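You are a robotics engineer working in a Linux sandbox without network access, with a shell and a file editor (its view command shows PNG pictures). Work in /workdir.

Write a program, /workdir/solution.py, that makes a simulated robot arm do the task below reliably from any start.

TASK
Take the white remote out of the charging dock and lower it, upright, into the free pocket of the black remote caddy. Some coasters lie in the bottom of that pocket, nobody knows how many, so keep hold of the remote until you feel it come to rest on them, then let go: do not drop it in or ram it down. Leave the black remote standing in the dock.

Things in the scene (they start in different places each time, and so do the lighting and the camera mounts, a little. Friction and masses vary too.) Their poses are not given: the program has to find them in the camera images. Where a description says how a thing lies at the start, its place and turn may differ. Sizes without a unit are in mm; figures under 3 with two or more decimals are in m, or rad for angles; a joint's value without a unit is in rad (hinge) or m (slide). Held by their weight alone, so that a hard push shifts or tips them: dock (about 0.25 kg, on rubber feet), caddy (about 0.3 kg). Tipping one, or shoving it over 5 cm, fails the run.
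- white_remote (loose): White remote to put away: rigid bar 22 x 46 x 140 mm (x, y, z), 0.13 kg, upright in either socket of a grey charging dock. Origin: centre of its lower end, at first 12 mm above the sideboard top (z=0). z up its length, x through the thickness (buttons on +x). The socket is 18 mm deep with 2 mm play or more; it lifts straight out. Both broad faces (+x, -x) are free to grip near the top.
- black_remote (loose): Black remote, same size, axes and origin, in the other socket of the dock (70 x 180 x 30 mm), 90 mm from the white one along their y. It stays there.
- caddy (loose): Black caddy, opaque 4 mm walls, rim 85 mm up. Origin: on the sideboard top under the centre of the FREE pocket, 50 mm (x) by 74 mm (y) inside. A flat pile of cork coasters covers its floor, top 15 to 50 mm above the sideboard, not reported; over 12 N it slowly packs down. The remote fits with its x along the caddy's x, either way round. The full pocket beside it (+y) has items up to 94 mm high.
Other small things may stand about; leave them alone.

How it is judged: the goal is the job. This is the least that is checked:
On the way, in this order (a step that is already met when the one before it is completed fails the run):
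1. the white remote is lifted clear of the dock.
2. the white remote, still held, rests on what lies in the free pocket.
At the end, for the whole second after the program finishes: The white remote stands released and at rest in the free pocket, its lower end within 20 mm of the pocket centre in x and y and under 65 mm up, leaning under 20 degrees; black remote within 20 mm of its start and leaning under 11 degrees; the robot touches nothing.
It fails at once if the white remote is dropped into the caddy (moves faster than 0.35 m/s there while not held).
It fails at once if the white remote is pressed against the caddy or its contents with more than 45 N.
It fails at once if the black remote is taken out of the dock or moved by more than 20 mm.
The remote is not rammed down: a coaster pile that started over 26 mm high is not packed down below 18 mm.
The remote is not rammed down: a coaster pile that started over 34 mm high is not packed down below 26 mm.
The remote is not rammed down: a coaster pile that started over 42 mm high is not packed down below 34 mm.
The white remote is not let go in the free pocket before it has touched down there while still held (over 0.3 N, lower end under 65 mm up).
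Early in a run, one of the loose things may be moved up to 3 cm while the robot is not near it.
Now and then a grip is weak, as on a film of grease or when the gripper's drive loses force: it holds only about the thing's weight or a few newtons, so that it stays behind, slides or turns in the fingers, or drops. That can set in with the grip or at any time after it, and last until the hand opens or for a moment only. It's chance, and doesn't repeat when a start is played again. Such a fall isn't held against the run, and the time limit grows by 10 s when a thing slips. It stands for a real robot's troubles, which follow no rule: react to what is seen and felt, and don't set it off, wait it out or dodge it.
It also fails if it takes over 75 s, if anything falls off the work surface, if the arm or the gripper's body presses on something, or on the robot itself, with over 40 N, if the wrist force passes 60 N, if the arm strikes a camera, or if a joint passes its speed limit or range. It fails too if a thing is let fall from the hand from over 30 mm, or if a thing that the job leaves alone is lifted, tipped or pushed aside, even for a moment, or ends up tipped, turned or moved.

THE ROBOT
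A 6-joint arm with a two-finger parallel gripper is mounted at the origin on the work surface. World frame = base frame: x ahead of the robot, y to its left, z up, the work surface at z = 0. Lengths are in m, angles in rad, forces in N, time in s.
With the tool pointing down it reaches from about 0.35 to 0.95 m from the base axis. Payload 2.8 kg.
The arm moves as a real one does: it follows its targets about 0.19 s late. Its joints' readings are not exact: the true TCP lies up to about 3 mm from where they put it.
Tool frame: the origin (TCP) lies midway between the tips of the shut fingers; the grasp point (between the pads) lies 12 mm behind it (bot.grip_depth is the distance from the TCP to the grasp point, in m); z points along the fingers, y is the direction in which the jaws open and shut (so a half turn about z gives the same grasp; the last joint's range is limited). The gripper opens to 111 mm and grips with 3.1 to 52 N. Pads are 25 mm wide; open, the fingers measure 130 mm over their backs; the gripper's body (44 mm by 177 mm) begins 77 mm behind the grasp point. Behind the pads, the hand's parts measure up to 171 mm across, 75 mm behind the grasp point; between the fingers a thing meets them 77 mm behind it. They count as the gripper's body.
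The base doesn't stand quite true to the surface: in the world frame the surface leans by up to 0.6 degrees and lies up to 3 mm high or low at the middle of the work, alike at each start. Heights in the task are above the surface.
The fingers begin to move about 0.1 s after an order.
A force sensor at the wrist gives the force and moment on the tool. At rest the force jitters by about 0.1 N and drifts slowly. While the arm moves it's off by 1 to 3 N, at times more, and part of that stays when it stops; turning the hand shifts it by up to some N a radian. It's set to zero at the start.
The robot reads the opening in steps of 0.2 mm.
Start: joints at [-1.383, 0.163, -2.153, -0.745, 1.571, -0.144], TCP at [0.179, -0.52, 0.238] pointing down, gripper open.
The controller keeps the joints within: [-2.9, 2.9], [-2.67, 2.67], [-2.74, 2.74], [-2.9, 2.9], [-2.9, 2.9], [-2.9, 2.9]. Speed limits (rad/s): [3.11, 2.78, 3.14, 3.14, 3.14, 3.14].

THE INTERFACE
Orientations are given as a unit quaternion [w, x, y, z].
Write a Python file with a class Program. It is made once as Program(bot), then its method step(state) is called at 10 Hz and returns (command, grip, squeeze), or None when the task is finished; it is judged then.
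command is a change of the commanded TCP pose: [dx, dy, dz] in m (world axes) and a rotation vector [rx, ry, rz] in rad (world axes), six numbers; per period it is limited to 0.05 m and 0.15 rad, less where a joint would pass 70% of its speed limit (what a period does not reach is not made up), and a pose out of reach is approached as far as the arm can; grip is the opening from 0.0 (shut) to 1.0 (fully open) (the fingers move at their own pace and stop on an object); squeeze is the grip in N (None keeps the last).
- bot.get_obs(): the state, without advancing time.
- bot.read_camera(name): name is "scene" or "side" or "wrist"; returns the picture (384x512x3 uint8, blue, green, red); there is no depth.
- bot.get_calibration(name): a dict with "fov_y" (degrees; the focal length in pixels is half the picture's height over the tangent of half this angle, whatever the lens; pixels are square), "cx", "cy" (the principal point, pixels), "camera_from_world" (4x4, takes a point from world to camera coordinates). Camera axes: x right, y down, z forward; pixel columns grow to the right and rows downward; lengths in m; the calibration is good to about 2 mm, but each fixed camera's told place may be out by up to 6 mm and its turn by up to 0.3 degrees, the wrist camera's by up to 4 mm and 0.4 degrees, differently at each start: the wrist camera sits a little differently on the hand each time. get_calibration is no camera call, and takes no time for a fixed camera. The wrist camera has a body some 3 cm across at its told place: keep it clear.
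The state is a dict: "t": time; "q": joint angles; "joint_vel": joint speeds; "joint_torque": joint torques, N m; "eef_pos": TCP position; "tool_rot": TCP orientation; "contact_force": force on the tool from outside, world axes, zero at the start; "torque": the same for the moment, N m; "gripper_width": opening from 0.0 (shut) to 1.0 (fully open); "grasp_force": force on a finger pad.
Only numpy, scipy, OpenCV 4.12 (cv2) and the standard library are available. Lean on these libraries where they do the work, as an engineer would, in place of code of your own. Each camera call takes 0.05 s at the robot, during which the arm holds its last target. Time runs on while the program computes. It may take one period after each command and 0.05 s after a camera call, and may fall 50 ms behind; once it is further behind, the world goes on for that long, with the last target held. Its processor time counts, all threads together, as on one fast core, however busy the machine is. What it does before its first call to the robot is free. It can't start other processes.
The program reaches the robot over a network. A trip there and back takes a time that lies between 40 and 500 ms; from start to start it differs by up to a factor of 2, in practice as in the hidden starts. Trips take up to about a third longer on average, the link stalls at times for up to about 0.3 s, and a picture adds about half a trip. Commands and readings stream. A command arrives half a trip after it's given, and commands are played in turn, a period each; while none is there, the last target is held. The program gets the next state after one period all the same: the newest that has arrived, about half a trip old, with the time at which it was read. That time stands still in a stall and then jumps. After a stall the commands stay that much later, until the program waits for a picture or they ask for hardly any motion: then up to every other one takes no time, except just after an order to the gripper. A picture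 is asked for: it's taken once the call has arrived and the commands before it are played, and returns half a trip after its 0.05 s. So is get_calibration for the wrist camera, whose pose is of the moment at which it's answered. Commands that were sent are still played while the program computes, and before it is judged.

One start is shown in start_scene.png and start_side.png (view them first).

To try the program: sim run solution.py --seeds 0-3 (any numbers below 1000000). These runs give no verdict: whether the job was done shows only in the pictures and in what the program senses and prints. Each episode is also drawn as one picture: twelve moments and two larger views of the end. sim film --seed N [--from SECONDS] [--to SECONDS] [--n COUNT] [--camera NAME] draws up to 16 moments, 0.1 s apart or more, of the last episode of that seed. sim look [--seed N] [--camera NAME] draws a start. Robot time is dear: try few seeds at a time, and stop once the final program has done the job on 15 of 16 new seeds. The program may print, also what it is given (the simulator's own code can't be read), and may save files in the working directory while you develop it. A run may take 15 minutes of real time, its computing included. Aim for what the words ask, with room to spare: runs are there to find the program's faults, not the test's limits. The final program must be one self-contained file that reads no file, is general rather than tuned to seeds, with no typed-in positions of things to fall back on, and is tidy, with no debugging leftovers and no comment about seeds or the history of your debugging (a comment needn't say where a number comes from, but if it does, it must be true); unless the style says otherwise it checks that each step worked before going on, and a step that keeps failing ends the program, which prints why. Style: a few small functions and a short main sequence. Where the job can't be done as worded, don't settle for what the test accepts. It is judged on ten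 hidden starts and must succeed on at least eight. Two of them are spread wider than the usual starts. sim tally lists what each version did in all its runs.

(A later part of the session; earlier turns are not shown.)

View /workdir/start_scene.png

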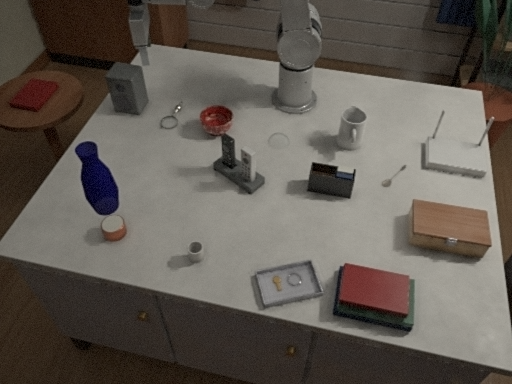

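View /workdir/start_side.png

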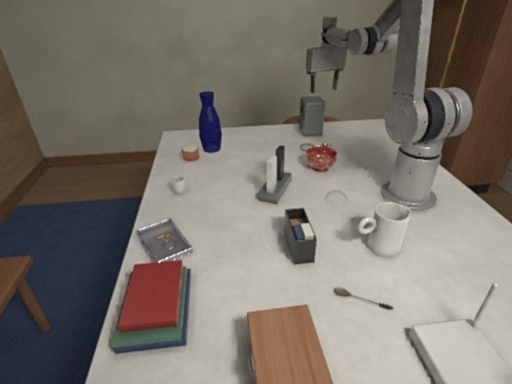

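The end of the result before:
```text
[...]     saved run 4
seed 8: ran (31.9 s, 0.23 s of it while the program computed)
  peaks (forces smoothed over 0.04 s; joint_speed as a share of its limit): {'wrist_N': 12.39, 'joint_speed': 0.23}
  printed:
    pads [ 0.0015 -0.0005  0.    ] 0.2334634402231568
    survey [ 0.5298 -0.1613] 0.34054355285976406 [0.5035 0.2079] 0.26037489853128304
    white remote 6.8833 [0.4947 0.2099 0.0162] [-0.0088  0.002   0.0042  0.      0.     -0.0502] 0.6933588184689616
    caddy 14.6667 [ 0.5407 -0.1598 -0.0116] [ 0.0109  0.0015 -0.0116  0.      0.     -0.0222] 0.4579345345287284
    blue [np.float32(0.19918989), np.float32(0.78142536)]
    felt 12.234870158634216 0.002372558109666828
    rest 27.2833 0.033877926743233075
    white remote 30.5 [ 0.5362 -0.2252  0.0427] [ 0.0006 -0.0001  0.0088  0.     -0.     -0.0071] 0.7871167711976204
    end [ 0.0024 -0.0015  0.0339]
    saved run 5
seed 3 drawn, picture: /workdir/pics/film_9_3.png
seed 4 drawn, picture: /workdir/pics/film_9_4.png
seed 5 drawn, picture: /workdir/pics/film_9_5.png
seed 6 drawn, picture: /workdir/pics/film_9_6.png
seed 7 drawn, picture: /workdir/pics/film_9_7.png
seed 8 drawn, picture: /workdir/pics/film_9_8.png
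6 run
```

```bash
cd /workdir; cat > dev/tr.py <<'E'
import sys,pickle,numpy as np
np.set_printoptions(precision=2,suppress=True,linewidth=170)
rec,log=pickle.load(open(f'data/run{sys.argv[1]}.pkl','rb'))
a,b=float(sys.argv[2]),float(sys.argv[3]); z=log[0][0]['eef_pos'][2]
for st,r in log:
    if r is None: break
    z+=r[0][2]
    if a<=st['t']<=b: print(round(st['t'],2),'z %.1f cmd %.1f'%(st['eef_pos'][2]*1e3,z*1e3),st['contact_force'],'w %.1f g %.1f'%(st['gripper_width']*111,st['grasp_force']),'o %.2f'%r[1],'jv %.3f'%abs(st['joint_vel']).max())
E
python3 dev/tr.py 3 32.8 36; echo; python3 dev/tr.py 0 21.5 24.5; echo;  python3 dev/tr.py 3 0 24
```

View /workdir/pics/film_9_6.png

```text
32.82 z 118.6 cmd 115.4 [-0.4   0.02 -1.66] w 21.9 g 14.0 o 0.00 jv 0.013
32.9 z 118.4 cmd 115.0 [-0.39  0.11 -1.47] w 21.9 g 14.0 o 0.00 jv 0.013
33.02 z 117.8 cmd 114.6 [-0.71  0.01 -1.38] w 21.9 g 14.0 o 0.00 jv 0.016
33.11 z 117.5 cmd 114.2 [-0.34 -0.44 -1.27] w 21.9 g 14.0 o 0.00 jv 0.014
33.21 z 117.1 cmd 113.8 [-0.75 -0.23 -1.48] w 21.9 g 14.0 o 0.00 jv 0.014
33.33 z 116.7 cmd 113.4 [-0.74 -0.4  -1.57] w 21.9 g 14.0 o 0.00 jv 0.015
33.39 z 116.4 cmd 113.0 [-0.62 -0.38 -1.77] w 21.9 g 14.0 o 0.00 jv 0.013
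33.52 z 115.8 cmd 112.6 [-0.17 -0.36 -1.09] w 21.9 g 14.0 o 0.00 jv 0.015
33.61 z 115.5 cmd 112.2 [-0.53 -0.43 -1.12] w 21.9 g 14.0 o 0.00 jv 0.014
33.68 z 115.2 cmd 111.8 [-0.91 -0.37 -1.51] w 21.9 g 14.0 o 0.00 jv 0.013
33.83 z 115.0 cmd 113.2 [-2.52  0.09  5.65] w 21.9 g 14.0 o 0.00 jv 0.018
33.91 z 115.0 cmd 113.2 [-3.24  0.56  8.78] w 21.9 g 14.0 o 0.00 jv 0.020
34.02 z 115.0 cmd 113.2 [-3.48  1.11 11.18] w 22.1 g 14.1 o 0.00 jv 0.019
34.12 z 114.8 cmd 113.2 [-3.95  1.46 12.02] w 22.1 g 14.1 o 0.00 jv 0.015
34.19 z 114.6 cmd 113.2 [-4.07  1.47 12.42] w 22.1 g 14.1 o 0.00 jv 0.012
34.33 z 114.2 cmd 113.2 [-3.37  1.33 11.12] w 22.1 g 14.1 o 0.00 jv 0.003
34.41 z 114.2 cmd 113.2 [-3.33  1.32 10.59] w 22.1 g 14.1 o 0.00 jv 0.005
34.48 z 114.2 cmd 113.2 [-3.24  1.47 10.82] w 22.1 g 14.1 o 0.00 jv 0.002
34.58 z 114.2 cmd 113.2 [-3.18  1.38 10.85] w 22.1 g 14.1 o 0.00 jv 0.002
34.71 z 114.2 cmd 113.2 [-3.44  1.37 10.75] w 22.1 g 14.1 o 0.00 jv 0.002
34.81 z 114.2 cmd 113.2 [-3.44  1.26 10.71] w 22.1 g 14.1 o 0.54 jv 0.004
34.92 z 114.2 cmd 113.2 [-3.25  1.22 10.65] w 22.1 g 14.1 o 0.54 jv 0.002
35.02 z 114.2 cmd 113.2 [-3.39  1.25 10.8 ] w 22.1 g 14.1 o 0.54 jv 0.003
35.12 z 114.2 cmd 113.2 [-3.24  1.32 10.66] w 22.1 g 14.1 o 0.54 jv 0.003
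35.17 z 114.2 cmd 113.2 [-3.22  1.43 10.81] w 22.1 g 14.1 o 0.54 jv 0.002
35.27 z 114.2 cmd 113.2 [-3.46  1.53 10.69] w 22.1 g 14.1 o 0.54 jv 0.003
35.42 z 114.0 cmd 113.2 [-0.43 -0.27  0.03] w 31.6 g 0.0 o 0.54 jv 0.004
35.51 z 113.9 cmd 113.2 [-0.2  -0.17  0.31] w 42.4 g 0.0 o 0.54 jv 0.002
35.62 z 113.9 cmd 115.9 [-0.15 -0.22  0.21] w 55.5 g 0.0 o 0.54 jv 0.003
35.72 z 113.5 cmd 123.1 [-0.23 -0.27 -0.04] w 59.5 g 0.0 o 0.54 jv 0.029
35.82 z 113.2 cmd 133.5 [-0.33 -0.18 -0.17] w 59.9 g 0.0 o 0.54 jv 0.009
35.9 z 113.1 cmd 145.8 [-0.31  0.1   0.37] w 59.9 g 0.0 o 0.54 jv 0.005

21.5 z 142.6 cmd 140.0 [ 0.28  0.45 -0.99] w 22.1 g 13.9 o 0.00 jv 0.012
21.61 z 142.3 cmd 139.6 [ 0.22  0.23 -1.02] w 22.1 g 13.9 o 0.00 jv 0.012
21.69 z 142.0 cmd 139.2 [ 0.35  0.45 -0.76] w 22.1 g 13.9 o 0.00 jv 0.008
21.8 z 141.7 cmd 138.8 [ 0.39  0.55 -0.64] w 22.1 g 13.9 o 0.00 jv 0.009
21.9 z 140.9 cmd 138.4 [ 0.36  0.56 -1.01] w 22.1 g 13.9 o 0.00 jv 0.011
22.01 z 140.4 cmd 138.0 [ 0.72  0.66 -0.96] w 22.1 g 13.9 o 0.00 jv 0.011
22.12 z 140.0 cmd 137.6 [ 0.61  0.51 -1.13] w 22.1 g 13.9 o 0.00 jv 0.009
22.18 z 139.9 cmd 137.2 [ 0.79  0.74 -1.12] w 22.1 g 13.9 o 0.00 jv 0.009
22.29 z 139.5 cmd 136.8 [ 0.93  0.21 -1.14] w 22.1 g 13.9 o 0.00 jv 0.011
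22.41 z 139.2 cmd 136.4 [ 0.76  0.87 -1.04] w 22.1 g 13.9 o 0.00 jv 0.007
22.5 z 138.8 cmd 136.0 [ 0.82  0.68 -1.07] w 22.1 g 13.9 o 0.00 jv 0.008
22.61 z 138.3 cmd 136.5 [0.95 0.46 2.2 ] w 22.1 g 13.8 o 0.00 jv 0.028
22.69 z 138.3 cmd 136.5 [0.19 0.44 3.13] w 22.1 g 13.9 o 0.00 jv 0.012
22.8 z 138.1 cmd 136.5 [0.06 1.32 6.01] w 21.9 g 14.0 o 0.00 jv 0.013
22.91 z 138.1 cmd 136.5 [-0.65  1.91  9.56] w 21.9 g 14.0 o 0.00 jv 0.010
23.01 z 138.1 cmd 136.5 [-1.    1.92  9.6 ] w 21.9 g 14.0 o 0.00 jv 0.001
23.11 z 138.1 cmd 136.5 [-0.78  2.09  9.66] w 21.9 g 14.0 o 0.00 jv 0.002
23.21 z 138.1 cmd 136.5 [-1.04  2.04  9.62] w 21.9 g 14.0 o 0.00 jv 0.003
23.31 z 138.1 cmd 136.5 [-0.87  2.09  9.5 ] w 21.9 g 14.0 o 0.00 jv 0.004
23.38 z 138.1 cmd 136.5 [-1.08  1.94  9.78] w 21.9 g 14.0 o 0.00 jv 0.003
23.51 z 138.1 cmd 136.5 [-0.87  2.01  9.47] w 21.9 g 14.0 o 0.00 jv 0.003
23.61 z 138.0 cmd 136.5 [-0.97  1.93  9.63] w 21.9 g 14.0 o 0.54 jv 0.002
23.69 z 138.1 cmd 136.5 [-1.06  1.86  9.43] w 21.9 g 14.0 o 0.54 jv 0.004
23.81 z 138.1 cmd 136.5 [-1.1   1.94  9.56] w 21.9 g 14.0 o 0.54 jv 0.003
23.91 z 138.1 cmd 136.5 [-0.9   1.96  9.73] w 21.9 g 14.0 o 0.54 jv 0.002
24.01 z 137.5 cmd 136.5 [0.59 0.65 0.42] w 28.7 g 0.0 o 0.54 jv 0.003
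24.09 z 137.2 cmd 136.5 [0.48 0.3  0.42] w 38.2 g 0.0 o 0.54 jv 0.004
24.19 z 137.1 cmd 136.5 [0.82 0.18 0.17] w 50.4 g 0.0 o 0.54 jv 0.003
24.27 z 137.2 cmd 139.2 [0.61 0.1  0.04] w 57.7 g 0.0 o 0.54 jv 0.002
24.38 z 137.2 cmd 146.4 [0.52 0.41 0.31] w 59.9 g 0.0 o 0.54 jv 0.002
24.5 z 137.2 cmd 156.7 [0.61 0.35 0.21] w 59.9 g 0.0 o 0.54 jv 0.004

0.0 z 237.9 cmd 247.6 [0. 0. 0.] w 111.0 g 0.0 o 1.00 jv 0.003
2.69 z 237.8 cmd 268.9 [-0.08 -0.12 -0.01] w 111.0 g 0.0 o 1.00 jv 0.002
2.8 z 237.9 cmd 290.3 [ 0.02  0.13 -0.1 ] w 111.0 g 0.0 o 1.00 jv 0.001
2.89 z 237.8 cmd 300.0 [ 0.08  0.16 -0.15] w 111.0 g 0.0 o 1.00 jv 0.004
2.98 z 237.8 cmd 299.9 [0.04 0.04 0.06] w 111.0 g 0.0 o 1.00 jv 0.001
3.07 z 237.7 cmd 299.8 [ 0.32  0.63 -0.57] w 111.0 g 0.0 o 1.00 jv 0.193
3.17 z 244.8 cmd 299.6 [ 0.32  1.36 -0.04] w 111.0 g 0.0 o 1.00 jv 0.396
3.28 z 261.7 cmd 299.2 [-0.59 -0.38 -0.54] w 111.0 g 0.0 o 1.00 jv 0.580
3.4 z 284.1 cmd 298.8 [-0.78  0.85  1.6 ] w 111.0 g 0.0 o 1.00 jv 0.423
3.48 z 294.7 cmd 298.3 [-0.13  0.13  0.75] w 111.0 g 0.0 o 1.00 jv 0.228
3.58 z 298.6 cmd 297.8 [-0.44 -0.41  0.29] w 111.0 g 0.0 o 1.00 jv 0.102
3.69 z 299.3 cmd 297.1 [-1.46 -0.05 -0.13] w 111.0 g 0.0 o 1.00 jv 0.110
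3.78 z 300.4 cmd 296.5 [-1.27  0.45  0.29] w 111.0 g 0.0 o 1.00 jv 0.157
3.87 z 301.6 cmd 295.7 [-0.4   0.19 -1.14] w 111.0 g 0.0 o 1.00 jv 0.198
3.98 z 301.8 cmd 294.9 [-0.79  0.62 -0.32] w 111.0 g 0.0 o 1.00 jv 0.244
4.08 z 300.1 cmd 294.1 [-1.88 -0.87  0.37] w 111.0 g 0.0 o 1.00 jv 0.279
4.19 z 298.1 cmd 293.2 [1.2  1.72 0.47] w 111.0 g 0.0 o 1.00 jv 0.319
4.29 z 297.0 cmd 292.2 [-0.35  1.25  1.19] w 111.0 g 0.0 o 1.00 jv 0.357
4.38 z 296.2 cmd 291.3 [0.83 2.43 0.32] w 111.0 g 0.0 o 1.00 jv 0.385
4.47 z 295.2 cmd 290.3 [-0.33 -0.62 -0.37] w 111.0 g 0.0 o 1.00 jv 0.417
4.55 z 294.4 cmd 289.2 [-2.36 -0.08 -0.15] w 111.0 g 0.0 o 1.00 jv 0.439
4.7 z 292.8 cmd 288.2 [-1.16 -0.58  2.22] w 111.0 g 0.0 o 1.00 jv 0.482
4.78 z 292.3 cmd 287.1 [ 1.19 -0.1   1.32] w 111.0 g 0.0 o 1.00 jv 0.499
4.88 z 291.4 cmd 286.1 [ 1.45 -0.1  -0.8 ] w 111.0 g 0.0 o 1.00 jv 0.520
4.97 z 290.4 cmd 285.0 [ 0.63 -0.81 -0.29] w 111.0 g 0.0 o 1.00 jv 0.535
5.08 z 289.5 cmd 283.9 [ 1.   -1.15 -0.08] w 111.0 g 0.0 o 1.00 jv 0.554
5.17 z 288.4 cmd 282.9 [ 0.16 -0.89 -0.49] w 111.0 g 0.0 o 1.00 jv 0.567
5.28 z 287.3 cmd 281.8 [ 0.22  1.39 -1.21] w 111.0 g 0.0 o 1.00 jv 0.576
5.38 z 286.3 cmd 280.8 [ 2.29 -0.74 -1.24] w 111.0 g 0.0 o 1.00 jv 0.584
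5.5 z 285.0 cmd 279.7 [ 1.38 -0.73  2.31] w 111.0 g 0.0 o 1.00 jv 0.589
5.58 z 284.1 cmd 278.7 [ 0.96 -1.93  2.42] w 111.0 g 0.0 o 1.00 jv 0.593
5.67 z 283.1 cmd 277.8 [0.41 0.57 2.75] w 111.0 g 0.0 o 1.00 jv 0.590
5.77 z 282.1 cmd 276.8 [-3.23 -0.22  2.79] w 111.0 g 0.0 o 1.00 jv 0.590
5.9 z 280.7 cmd 275.9 [0.09 0.63 0.1 ] w 111.0 g 0.0 o 1.00 jv 0.580
5.98 z 279.9 cmd 275.1 [-0.64  1.58  0.42] w 111.0 g 0.0 o 1.00 jv 0.573
6.08 z 278.8 cmd 274.3 [-2.1  -1.68  4.68] w 111.0 g 0.0 o 1.00 jv 0.559
6.2 z 277.6 cmd 273.5 [-2.76  1.24  1.62] w 111.0 g 0.0 o 1.00 jv 0.546
6.28 z 276.9 cmd 272.9 [-0.16 -0.33  2.97] w 111.0 g 0.0 o 1.00 jv 0.534
6.37 z 276.0 cmd 272.2 [-0.84  0.    0.44] w 111.0 g 0.0 o 1.00 jv 0.518
6.5 z 274.8 cmd 271.7 [-0.92  0.6  -0.32] w 111.0 g 0.0 o 1.00 jv 0.486
6.58 z 274.1 cmd 271.2 [-0.16 -1.97 -0.7 ] w 111.0 g 0.0 o 1.00 jv 0.469
6.69 z 273.2 cmd 270.8 [0.28 0.5  0.04] w 111.0 g 0.0 o 1.00 jv 0.435
6.78 z 272.5 cmd 270.4 [0.41 0.46 1.98] w 111.0 g 0.0 o 1.00 jv 0.411
6.9 z 271.7 cmd 270.2 [-0.56 -2.4   0.23] w 111.0 g 0.0 o 1.00 jv 0.371
7.0 z 271.1 cmd 270.1 [-1.81 -0.64  0.6 ] w 111.0 g 0.0 o 1.00 jv 0.330
7.1 z 270.6 cmd 270.0 [-1.52  0.85  0.89] w 111.0 g 0.0 o 1.00 jv 0.295
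7.17 z 270.2 cmd 270.0 [-0.31 -0.84  0.07] w 111.0 g 0.0 o 1.00 jv 0.267
7.23 z 270.6 cmd 270.0 [-0.94 -0.2  -0.71] w 111.0 g 0.0 o 1.00 jv 0.235
7.4 z 270.5 cmd 270.0 [0.08 0.69 1.43] w 111.0 g 0.0 o 1.00 jv 0.157
7.48 z 270.5 cmd 270.0 [ 0.38 -1.72 -0.35] w 111.0 g 0.0 o 1.00 jv 0.118
7.57 z 270.4 cmd 270.0 [-1.03 -1.24 -0.2 ] w 111.0 g 0.0 o 1.00 jv 0.074
7.67 z 270.5 cmd 270.0 [-0.01 -0.05  0.07] w 111.0 g 0.0 o 1.00 jv 0.027
7.77 z 270.5 cmd 263.5 [-0.24 -0.32  0.52] w 111.0 g 0.0 o 0.54 jv 0.008
8.47 z 270.6 cmd 247.2 [-0.81 -0.22 -0.19] w 111.0 g 0.0 o 0.54 jv 0.018
8.53 z 270.6 cmd 226.0 [-0.6  -0.22 -0.05] w 111.0 g 0.0 o 0.54 jv 0.003
8.65 z 270.6 cmd 204.8 [-0.51 -0.17  0.12] w 111.0 g 0.0 o 0.54 jv 0.001
8.78 z 270.6 cmd 188.5 [-0.58 -0.69  0.68] w 111.0 g 0.0 o 0.54 jv 0.023
8.86 z 269.7 cmd 182.0 [-0.99 -0.89  0.82] w 106.8 g 0.0 o 0.54 jv 0.092
8.93 z 266.4 cmd 180.2 [-1.59 -0.71  0.28] w 98.6 g 0.0 o 0.54 jv 0.203
9.09 z 245.0 cmd 175.2 [0.23 0.26 0.7 ] w 79.4 g 0.0 o 0.54 jv 0.453
9.19 z 224.1 cmd 167.8 [ 0.31 -1.29  2.02] w 67.2 g 0.0 o 0.54 jv 0.478
9.28 z 207.9 cmd 158.6 [-0.47 -0.99 -0.59] w 61.2 g 0.0 o 0.54 jv 0.398
9.39 z 191.4 cmd 148.3 [ 0.75 -0.64 -1.48] w 60.1 g 0.0 o 0.54 jv 0.285
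9.47 z 184.3 cmd 137.7 [-0.64  0.13 -0.45] w 59.9 g 0.0 o 0.54 jv 0.168
9.59 z 180.3 cmd 127.4 [-0.13 -0.3   0.07] w 59.9 g 0.0 o 0.54 jv 0.112
9.68 z 179.4 cmd 118.2 [-0.6  -0.34  0.23] w 59.9 g 0.0 o 0.54 jv 0.143
9.8 z 174.8 cmd 110.8 [ 0.23 -0.48  1.97] w 59.9 g 0.0 o 0.54 jv 0.191
9.87 z 168.6 cmd 105.8 [-0.65  0.43 -0.23] w 59.9 g 0.0 o 0.54 jv 0.198
9.97 z 155.8 cmd 104.0 [-0.99 -0.02 -1.09] w 59.9 g 0.0 o 0.54 jv 0.233
10.08 z 143.3 cmd 104.0 [-1.04  0.32  2.06] w 59.9 g 0.0 o 0.54 jv 0.244
10.17 z 134.3 cmd 104.0 [ 0.03 -0.12  0.89] w 59.9 g 0.0 o 0.54 jv 0.231
10.29 z 122.1 cmd 104.0 [-0.24 -0.87  0.12] w 59.9 g 0.0 o 0.54 jv 0.200
10.4 z 113.5 cmd 104.0 [-1.49 -0.33 -0.58] w 59.9 g 0.0 o 0.54 jv 0.149
10.47 z 109.2 cmd 104.0 [-0.45  0.4   0.22] w 59.9 g 0.0 o 0.54 jv 0.107
10.48 z 108.8 cmd 104.0 [-0.48  0.79 -0.18] w 59.9 g 0.0 o 0.54 jv 0.101
10.68 z 105.1 cmd 104.0 [-0.71 -0.58 -0.14] w 59.9 g 0.0 o 0.00 jv 0.019
10.76 z 105.3 cmd 104.0 [-1.12 -0.68  0.27] w 59.9 g 0.0 o 0.00 jv 0.007
10.84 z 105.3 cmd 104.0 [-0.75 -0.32  0.29] w 59.9 g 0.0 o 0.00 jv 0.004
10.99 z 105.3 cmd 104.0 [-1.05 -0.18  0.43] w 59.9 g 0.0 o 0.00 jv 0.003
11.1 z 105.3 cmd 104.0 [-0.75 -0.23  0.32] w 59.9 g 0.0 o 0.00 jv 0.002
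11.18 z 105.3 cmd 104.0 [-0.57 -0.61  0.75] w 59.5 g 0.0 o 0.00 jv 0.008
11.3 z 104.5 cmd 104.0 [-0.89 -0.61  0.24] w 47.8 g 0.0 o 0.00 jv 0.005
11.4 z 104.2 cmd 104.0 [-0.72 -0.43  0.32] w 35.6 g 0.0 o 0.00 jv 0.004
11.48 z 104.2 cmd 104.0 [-0.64 -0.51  0.46] w 25.4 g 0.0 o 0.00 jv 0.003
11.6 z 104.2 cmd 105.1 [-1.16 -0.46  0.96] w 21.9 g 14.0 o 0.00 jv 0.001
12.22 z 104.2 cmd 107.9 [-0.9  -0.52  1.13] w 21.9 g 14.0 o 0.00 jv 0.002
12.22 z 104.2 cmd 111.9 [-0.9  -0.52  1.13] w 21.9 g 14.0 o 0.00 jv 0.002
12.44 z 104.2 cmd 116.5 [-0.89 -0.68  1.23] w 21.9 g 14.0 o 0.00 jv 0.003
12.55 z 104.2 cmd 121.1 [-0.8  -0.57  1.17] w 21.9 g 14.0 o 0.00 jv 0.002
12.64 z 104.2 cmd 125.1 [-0.76 -0.67  0.95] w 21.9 g 14.0 o 0.00 jv 0.003
12.76 z 104.2 cmd 127.9 [-0.93 -0.5   1.16] w 21.9 g 14.0 o 0.00 jv 0.003
12.86 z 104.2 cmd 129.0 [-0.58 -0.28 -1.39] w 21.9 g 14.0 o 0.00 jv 0.029
12.95 z 105.3 cmd 132.9 [-0.43 -0.56 -1.86] w 21.9 g 14.0 o 0.00 jv 0.117
13.0 z 107.5 cmd 143.7 [-1.13 -0.95 -2.32] w 21.9 g 14.0 o 0.00 jv 0.111
13.17 z 117.5 cmd 159.5 [ 0.55  0.34 -1.81] w 21.9 g 14.0 o 0.00 jv 0.109
13.26 z 121.7 cmd 178.6 [-0.88 -0.64 -2.8 ] w 21.9 g 14.0 o 0.00 jv 0.091
13.36 z 126.0 cmd 199.5 [-0.67 -0.94 -1.66] w 21.9 g 14.0 o 0.00 jv 0.061
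13.46 z 128.3 cmd 220.4 [-0.61 -0.34 -2.4 ] w 21.9 g 14.0 o 0.00 jv 0.063
13.56 z 130.9 cmd 239.5 [-0.29 -0.25 -2.75] w 21.9 g 14.0 o 0.00 jv 0.145
13.66 z 138.1 cmd 255.3 [-0.44 -0.64 -2.81] w 21.9 g 14.0 o 0.00 jv 0.259
13.74 z 149.2 cmd 266.1 [ 0.74 -0.37 -2.04] w 21.9 g 14.0 o 0.00 jv 0.352
13.82 z 163.5 cmd 270.0 [ 0.89 -1.34 -1.14] w 21.9 g 14.0 o 0.00 jv 0.422
13.97 z 191.5 cmd 270.0 [-0.71 -0.8  -3.68] w 21.9 g 14.0 o 0.00 jv 0.498
14.05 z 208.9 cmd 270.0 [-0.1  -0.56 -1.82] w 21.9 g 14.0 o 0.00 jv 0.500
14.17 z 232.3 cmd 270.0 [-0.12  0.13  0.33] w 21.9 g 14.0 o 0.00 jv 0.464
14.26 z 248.2 cmd 270.0 [-0.34 -1.07 -0.57] w 21.9 g 14.0 o 0.00 jv 0.387
14.34 z 259.7 cmd 270.0 [-0.39 -0.28 -0.14] w 21.9 g 14.0 o 0.00 jv 0.278
14.45 z 268.3 cmd 270.0 [-1.21  0.92 -1.4 ] w 21.9 g 14.0 o 0.00 jv 0.134
14.57 z 269.9 cmd 270.0 [-0.79  0.   -1.75] w 21.9 g 14.0 o 0.00 jv 0.127
14.59 z 270.1 cmd 270.0 [-0.63  0.64 -1.65] w 21.9 g 14.0 o 0.00 jv 0.124
14.59 z 270.1 cmd 270.0 [-0.63  0.64 -1.65] w 21.9 g 14.0 o 0.00 jv 0.124
14.87 z 270.1 cmd 270.0 [-1.47 -1.04 -2.4 ] w 21.9 g 14.0 o 0.00 jv 0.382
14.94 z 270.3 cmd 270.0 [-1.58 -1.28 -1.63] w 21.9 g 14.0 o 0.00 jv 0.280
14.99 z 271.1 cmd 270.0 [-0.95 -1.8  -0.7 ] w 21.9 g 14.0 o 0.00 jv 0.198
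15.17 z 270.1 cmd 270.0 [-0.62  1.79 -1.9 ] w 21.9 g 14.0 o 0.00 jv 0.396
15.27 z 269.0 cmd 270.0 [ 0.32  0.85 -3.17] w 21.9 g 14.0 o 0.00 jv 0.527
15.36 z 269.4 cmd 270.0 [-1.4  -0.03 -1.53] w 21.9 g 14.0 o 0.00 jv 0.604
15.45 z 269.9 cmd 270.0 [-2.16  0.   -3.  ] w 21.9 g 14.0 o 0.00 jv 0.649
15.57 z 270.1 cmd 270.0 [-1.85  0.7  -2.96] w 21.9 g 14.0 o 0.00 jv 0.690
15.66 z 270.2 cmd 270.0 [ 0.61  0.74 -1.85] w 21.9 g 14.0 o 0.00 jv 0.704
15.76 z 270.2 cmd 270.0 [ 0.05 -1.61 -2.36] w 21.9 g 14.0 o 0.00 jv 0.713
15.85 z 270.3 cmd 270.0 [ 0.21 -2.16 -2.46] w 21.9 g 14.0 o 0.00 jv 0.709
15.97 z 270.4 cmd 270.0 [-1.51 -0.03 -0.64] w 21.9 g 14.0 o 0.00 jv 0.687
16.06 z 270.5 cmd 270.0 [-1.72 -0.42 -0.68] w 21.9 g 14.0 o 0.00 jv 0.662
16.15 z 270.5 cmd 270.0 [-1.75 -0.9  -0.98] w 21.9 g 14.0 o 0.00 jv 0.622
16.25 z 270.6 cmd 270.0 [-0.03 -1.76 -1.55] w 21.9 g 14.0 o 0.00 jv 0.570
16.34 z 270.7 cmd 270.0 [-0.67 -1.43 -3.21] w 21.9 g 14.0 o 0.00 jv 0.514
16.44 z 270.8 cmd 270.0 [ 0.33  0.7  -1.09] w 21.9 g 14.0 o 0.00 jv 0.436
16.56 z 270.9 cmd 270.0 [ 0.61 -0.71 -1.16] w 21.9 g 14.0 o 0.00 jv 0.330
16.63 z 270.9 cmd 270.0 [ 0.26 -2.42 -1.61] w 21.9 g 14.0 o 0.00 jv 0.257
16.72 z 271.0 cmd 270.0 [ 0.11 -1.59 -1.09] w 21.9 g 14.0 o 0.00 jv 0.164
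16.85 z 270.8 cmd 270.0 [-0.27 -0.   -1.02] w 21.9 g 14.0 o 0.00 jv 0.054
16.94 z 270.5 cmd 270.0 [-0.49 -0.44 -1.32] w 21.9 g 14.0 o 0.00 jv 0.020
17.04 z 270.3 cmd 270.0 [-0.62 -0.63 -1.82] w 21.9 g 14.0 o 0.00 jv 0.007
17.73 z 270.9 cmd 270.0 [-0.3  -0.28 -1.93] w 21.9 g 14.0 o 0.00 jv 0.003
17.82 z 270.9 cmd 270.0 [-0.24 -0.23 -1.73] w 21.9 g 14.0 o 0.00 jv 0.002
17.92 z 270.9 cmd 270.0 [-0.54 -0.25 -1.64] w 21.9 g 14.0 o 0.00 jv 0.003
17.99 z 270.9 cmd 270.0 [-0.7  -0.15 -1.87] w 21.9 g 14.0 o 0.00 jv 0.003
18.07 z 270.9 cmd 270.0 [-0.23 -0.31 -1.43] w 21.9 g 14.0 o 0.00 jv 0.003
18.25 z 273.8 cmd 270.0 [-0.83 -1.75 -2.  ] w 21.9 g 14.0 o 0.00 jv 0.243
18.32 z 272.7 cmd 270.0 [-0.82 -0.71 -1.93] w 21.9 g 14.0 o 0.00 jv 0.181
18.44 z 269.9 cmd 270.0 [-0.16 -0.57 -1.99] w 21.9 g 14.0 o 0.00 jv 0.041
18.54 z 270.1 cmd 270.0 [-0.71 -0.15 -1.81] w 21.9 g 14.0 o 0.00 jv 0.021
18.64 z 270.4 cmd 266.5 [-0.62 -0.32 -1.5 ] w 21.9 g 14.0 o 0.00 jv 0.012
19.32 z 270.5 cmd 257.6 [-0.64 -0.32 -1.68] w 21.9 g 14.0 o 0.00 jv 0.004
19.38 z 270.5 cmd 245.3 [-0.32 -0.31 -1.68] w 21.9 g 14.0 o 0.00 jv 0.003
19.52 z 270.5 cmd 231.9 [-0.64 -0.24 -1.66] w 21.9 g 14.0 o 0.00 jv 0.004
19.6 z 270.5 cmd 219.7 [-0.44 -0.32 -1.39] w 21.9 g 14.0 o 0.00 jv 0.003
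19.73 z 270.5 cmd 210.7 [-0.54 -0.08 -1.33] w 21.9 g 14.0 o 0.00 jv 0.028
19.82 z 269.8 cmd 207.2 [-0.07 -1.13 -0.75] w 21.9 g 14.0 o 0.00 jv 0.262
19.86 z 267.7 cmd 207.2 [ 0.87 -1.08 -1.42] w 21.9 g 14.0 o 0.00 jv 0.305
20.03 z 246.3 cmd 207.2 [-0.6  -0.02  0.29] w 21.9 g 14.0 o 0.00 jv 0.405
20.12 z 235.6 cmd 207.2 [-0.33 -0.93 -1.03] w 21.9 g 14.0 o 0.00 jv 0.396
20.15 z 231.4 cmd 207.2 [-0.12  0.58 -0.43] w 21.9 g 14.0 o 0.00 jv 0.372
20.31 z 215.5 cmd 207.2 [-0.7  -0.11 -2.25] w 21.9 g 14.0 o 0.00 jv 0.250
20.43 z 209.6 cmd 207.2 [-0.38  0.3  -1.15] w 21.9 g 14.0 o 0.00 jv 0.099
20.53 z 208.8 cmd 207.2 [-1.03 -0.46 -1.1 ] w 21.9 g 14.0 o 0.00 jv 0.038
20.62 z 208.8 cmd 206.5 [-1.03 -0.82 -1.47] w 21.9 g 14.0 o 0.00 jv 0.015
21.31 z 207.6 cmd 204.6 [-0.11 -0.7  -1.42] w 21.9 g 14.0 o 0.00 jv 0.003
21.4 z 207.6 cmd 201.5 [-0.39 -0.58 -1.4 ] w 21.9 g 14.0 o 0.00 jv 0.005
21.52 z 207.6 cmd 197.6 [-0.39 -0.61 -1.82] w 21.9 g 14.0 o 0.00 jv 0.003
21.62 z 207.6 cmd 193.0 [-0.37 -0.64 -1.55] w 21.9 g 14.0 o 0.00 jv 0.003
21.71 z 207.7 cmd 187.9 [-0.45 -0.4  -0.97] w 21.9 g 14.0 o 0.00 jv 0.048
21.81 z 206.6 cmd 182.5 [-0.39 -0.24 -1.15] w 21.9 g 14.0 o 0.00 jv 0.049
21.91 z 204.4 cmd 177.0 [-0.46  0.24 -0.84] w 21.9 g 14.0 o 0.00 jv 0.086
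21.99 z 201.9 cmd 171.6 [-0.44  0.74 -1.75] w 21.9 g 14.0 o 0.00 jv 0.111
22.12 z 196.7 cmd 166.5 [-1.32 -0.95 -1.9 ] w 21.9 g 14.0 o 0.00 jv 0.110
22.23 z 193.1 cmd 161.9 [-0.67 -0.45 -1.34] w 21.9 g 14.0 o 0.00 jv 0.135
22.32 z 189.9 cmd 157.9 [-1.57 -0.44 -1.59] w 21.9 g 14.0 o 0.00 jv 0.161
22.41 z 185.4 cmd 154.9 [-0.56 -0.46 -2.46] w 21.9 g 14.0 o 0.00 jv 0.175
22.48 z 181.2 cmd 152.9 [-0.57  0.16 -1.82] w 21.9 g 14.0 o 0.00 jv 0.180
22.62 z 173.3 cmd 152.2 [-0.78  0.12 -2.28] w 21.9 g 14.0 o 0.00 jv 0.180
22.71 z 169.0 cmd 152.2 [-0.96  0.48 -2.12] w 21.9 g 14.0 o 0.00 jv 0.171
22.8 z 164.7 cmd 152.2 [-0.56  0.12 -1.53] w 21.9 g 14.0 o 0.00 jv 0.153
22.89 z 160.9 cmd 152.2 [-0.24  0.29 -1.53] w 21.9 g 14.0 o 0.00 jv 0.131
23.0 z 157.1 cmd 152.2 [-0.22  0.39 -1.02] w 21.9 g 14.0 o 0.00 jv 0.099
23.07 z 155.4 cmd 152.2 [-0.87 -0.7  -1.51] w 21.9 g 14.0 o 0.00 jv 0.072
23.2 z 153.4 cmd 152.2 [-0.71 -0.73 -1.54] w 21.9 g 14.0 o 0.00 jv 0.033
23.32 z 153.1 cmd 152.2 [-0.53 -0.87 -1.41] w 21.9 g 14.0 o 0.00 jv 0.011
23.41 z 153.2 cmd 152.2 [-0.53 -0.69 -1.19] w 21.9 g 14.0 o 0.00 jv 0.003
23.49 z 153.2 cmd 152.2 [-0.61 -0.67 -1.44] w 21.9 g 14.0 o 0.00 jv 0.001
23.62 z 153.2 cmd 152.2 [-0.61 -0.58 -1.68] w 21.9 g 14.0 o 0.00 jv 0.001
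23.72 z 153.2 cmd 151.8 [-0.74 -0.59 -1.18] w 21.9 g 14.0 o 0.00 jv 0.004
23.8 z 153.2 cmd 151.4 [-0.52 -0.55 -1.16] w 21.9 g 14.0 o 0.00 jv 0.003
23.9 z 153.2 cmd 151.0 [-0.51 -0.72 -1.22] w 21.9 g 14.0 o 0.00 jv 0.002
23.98 z 152.8 cmd 150.6 [-0.27 -0.48 -1.58] w 21.9 g 14.0 o 0.00 jv 0.007
```

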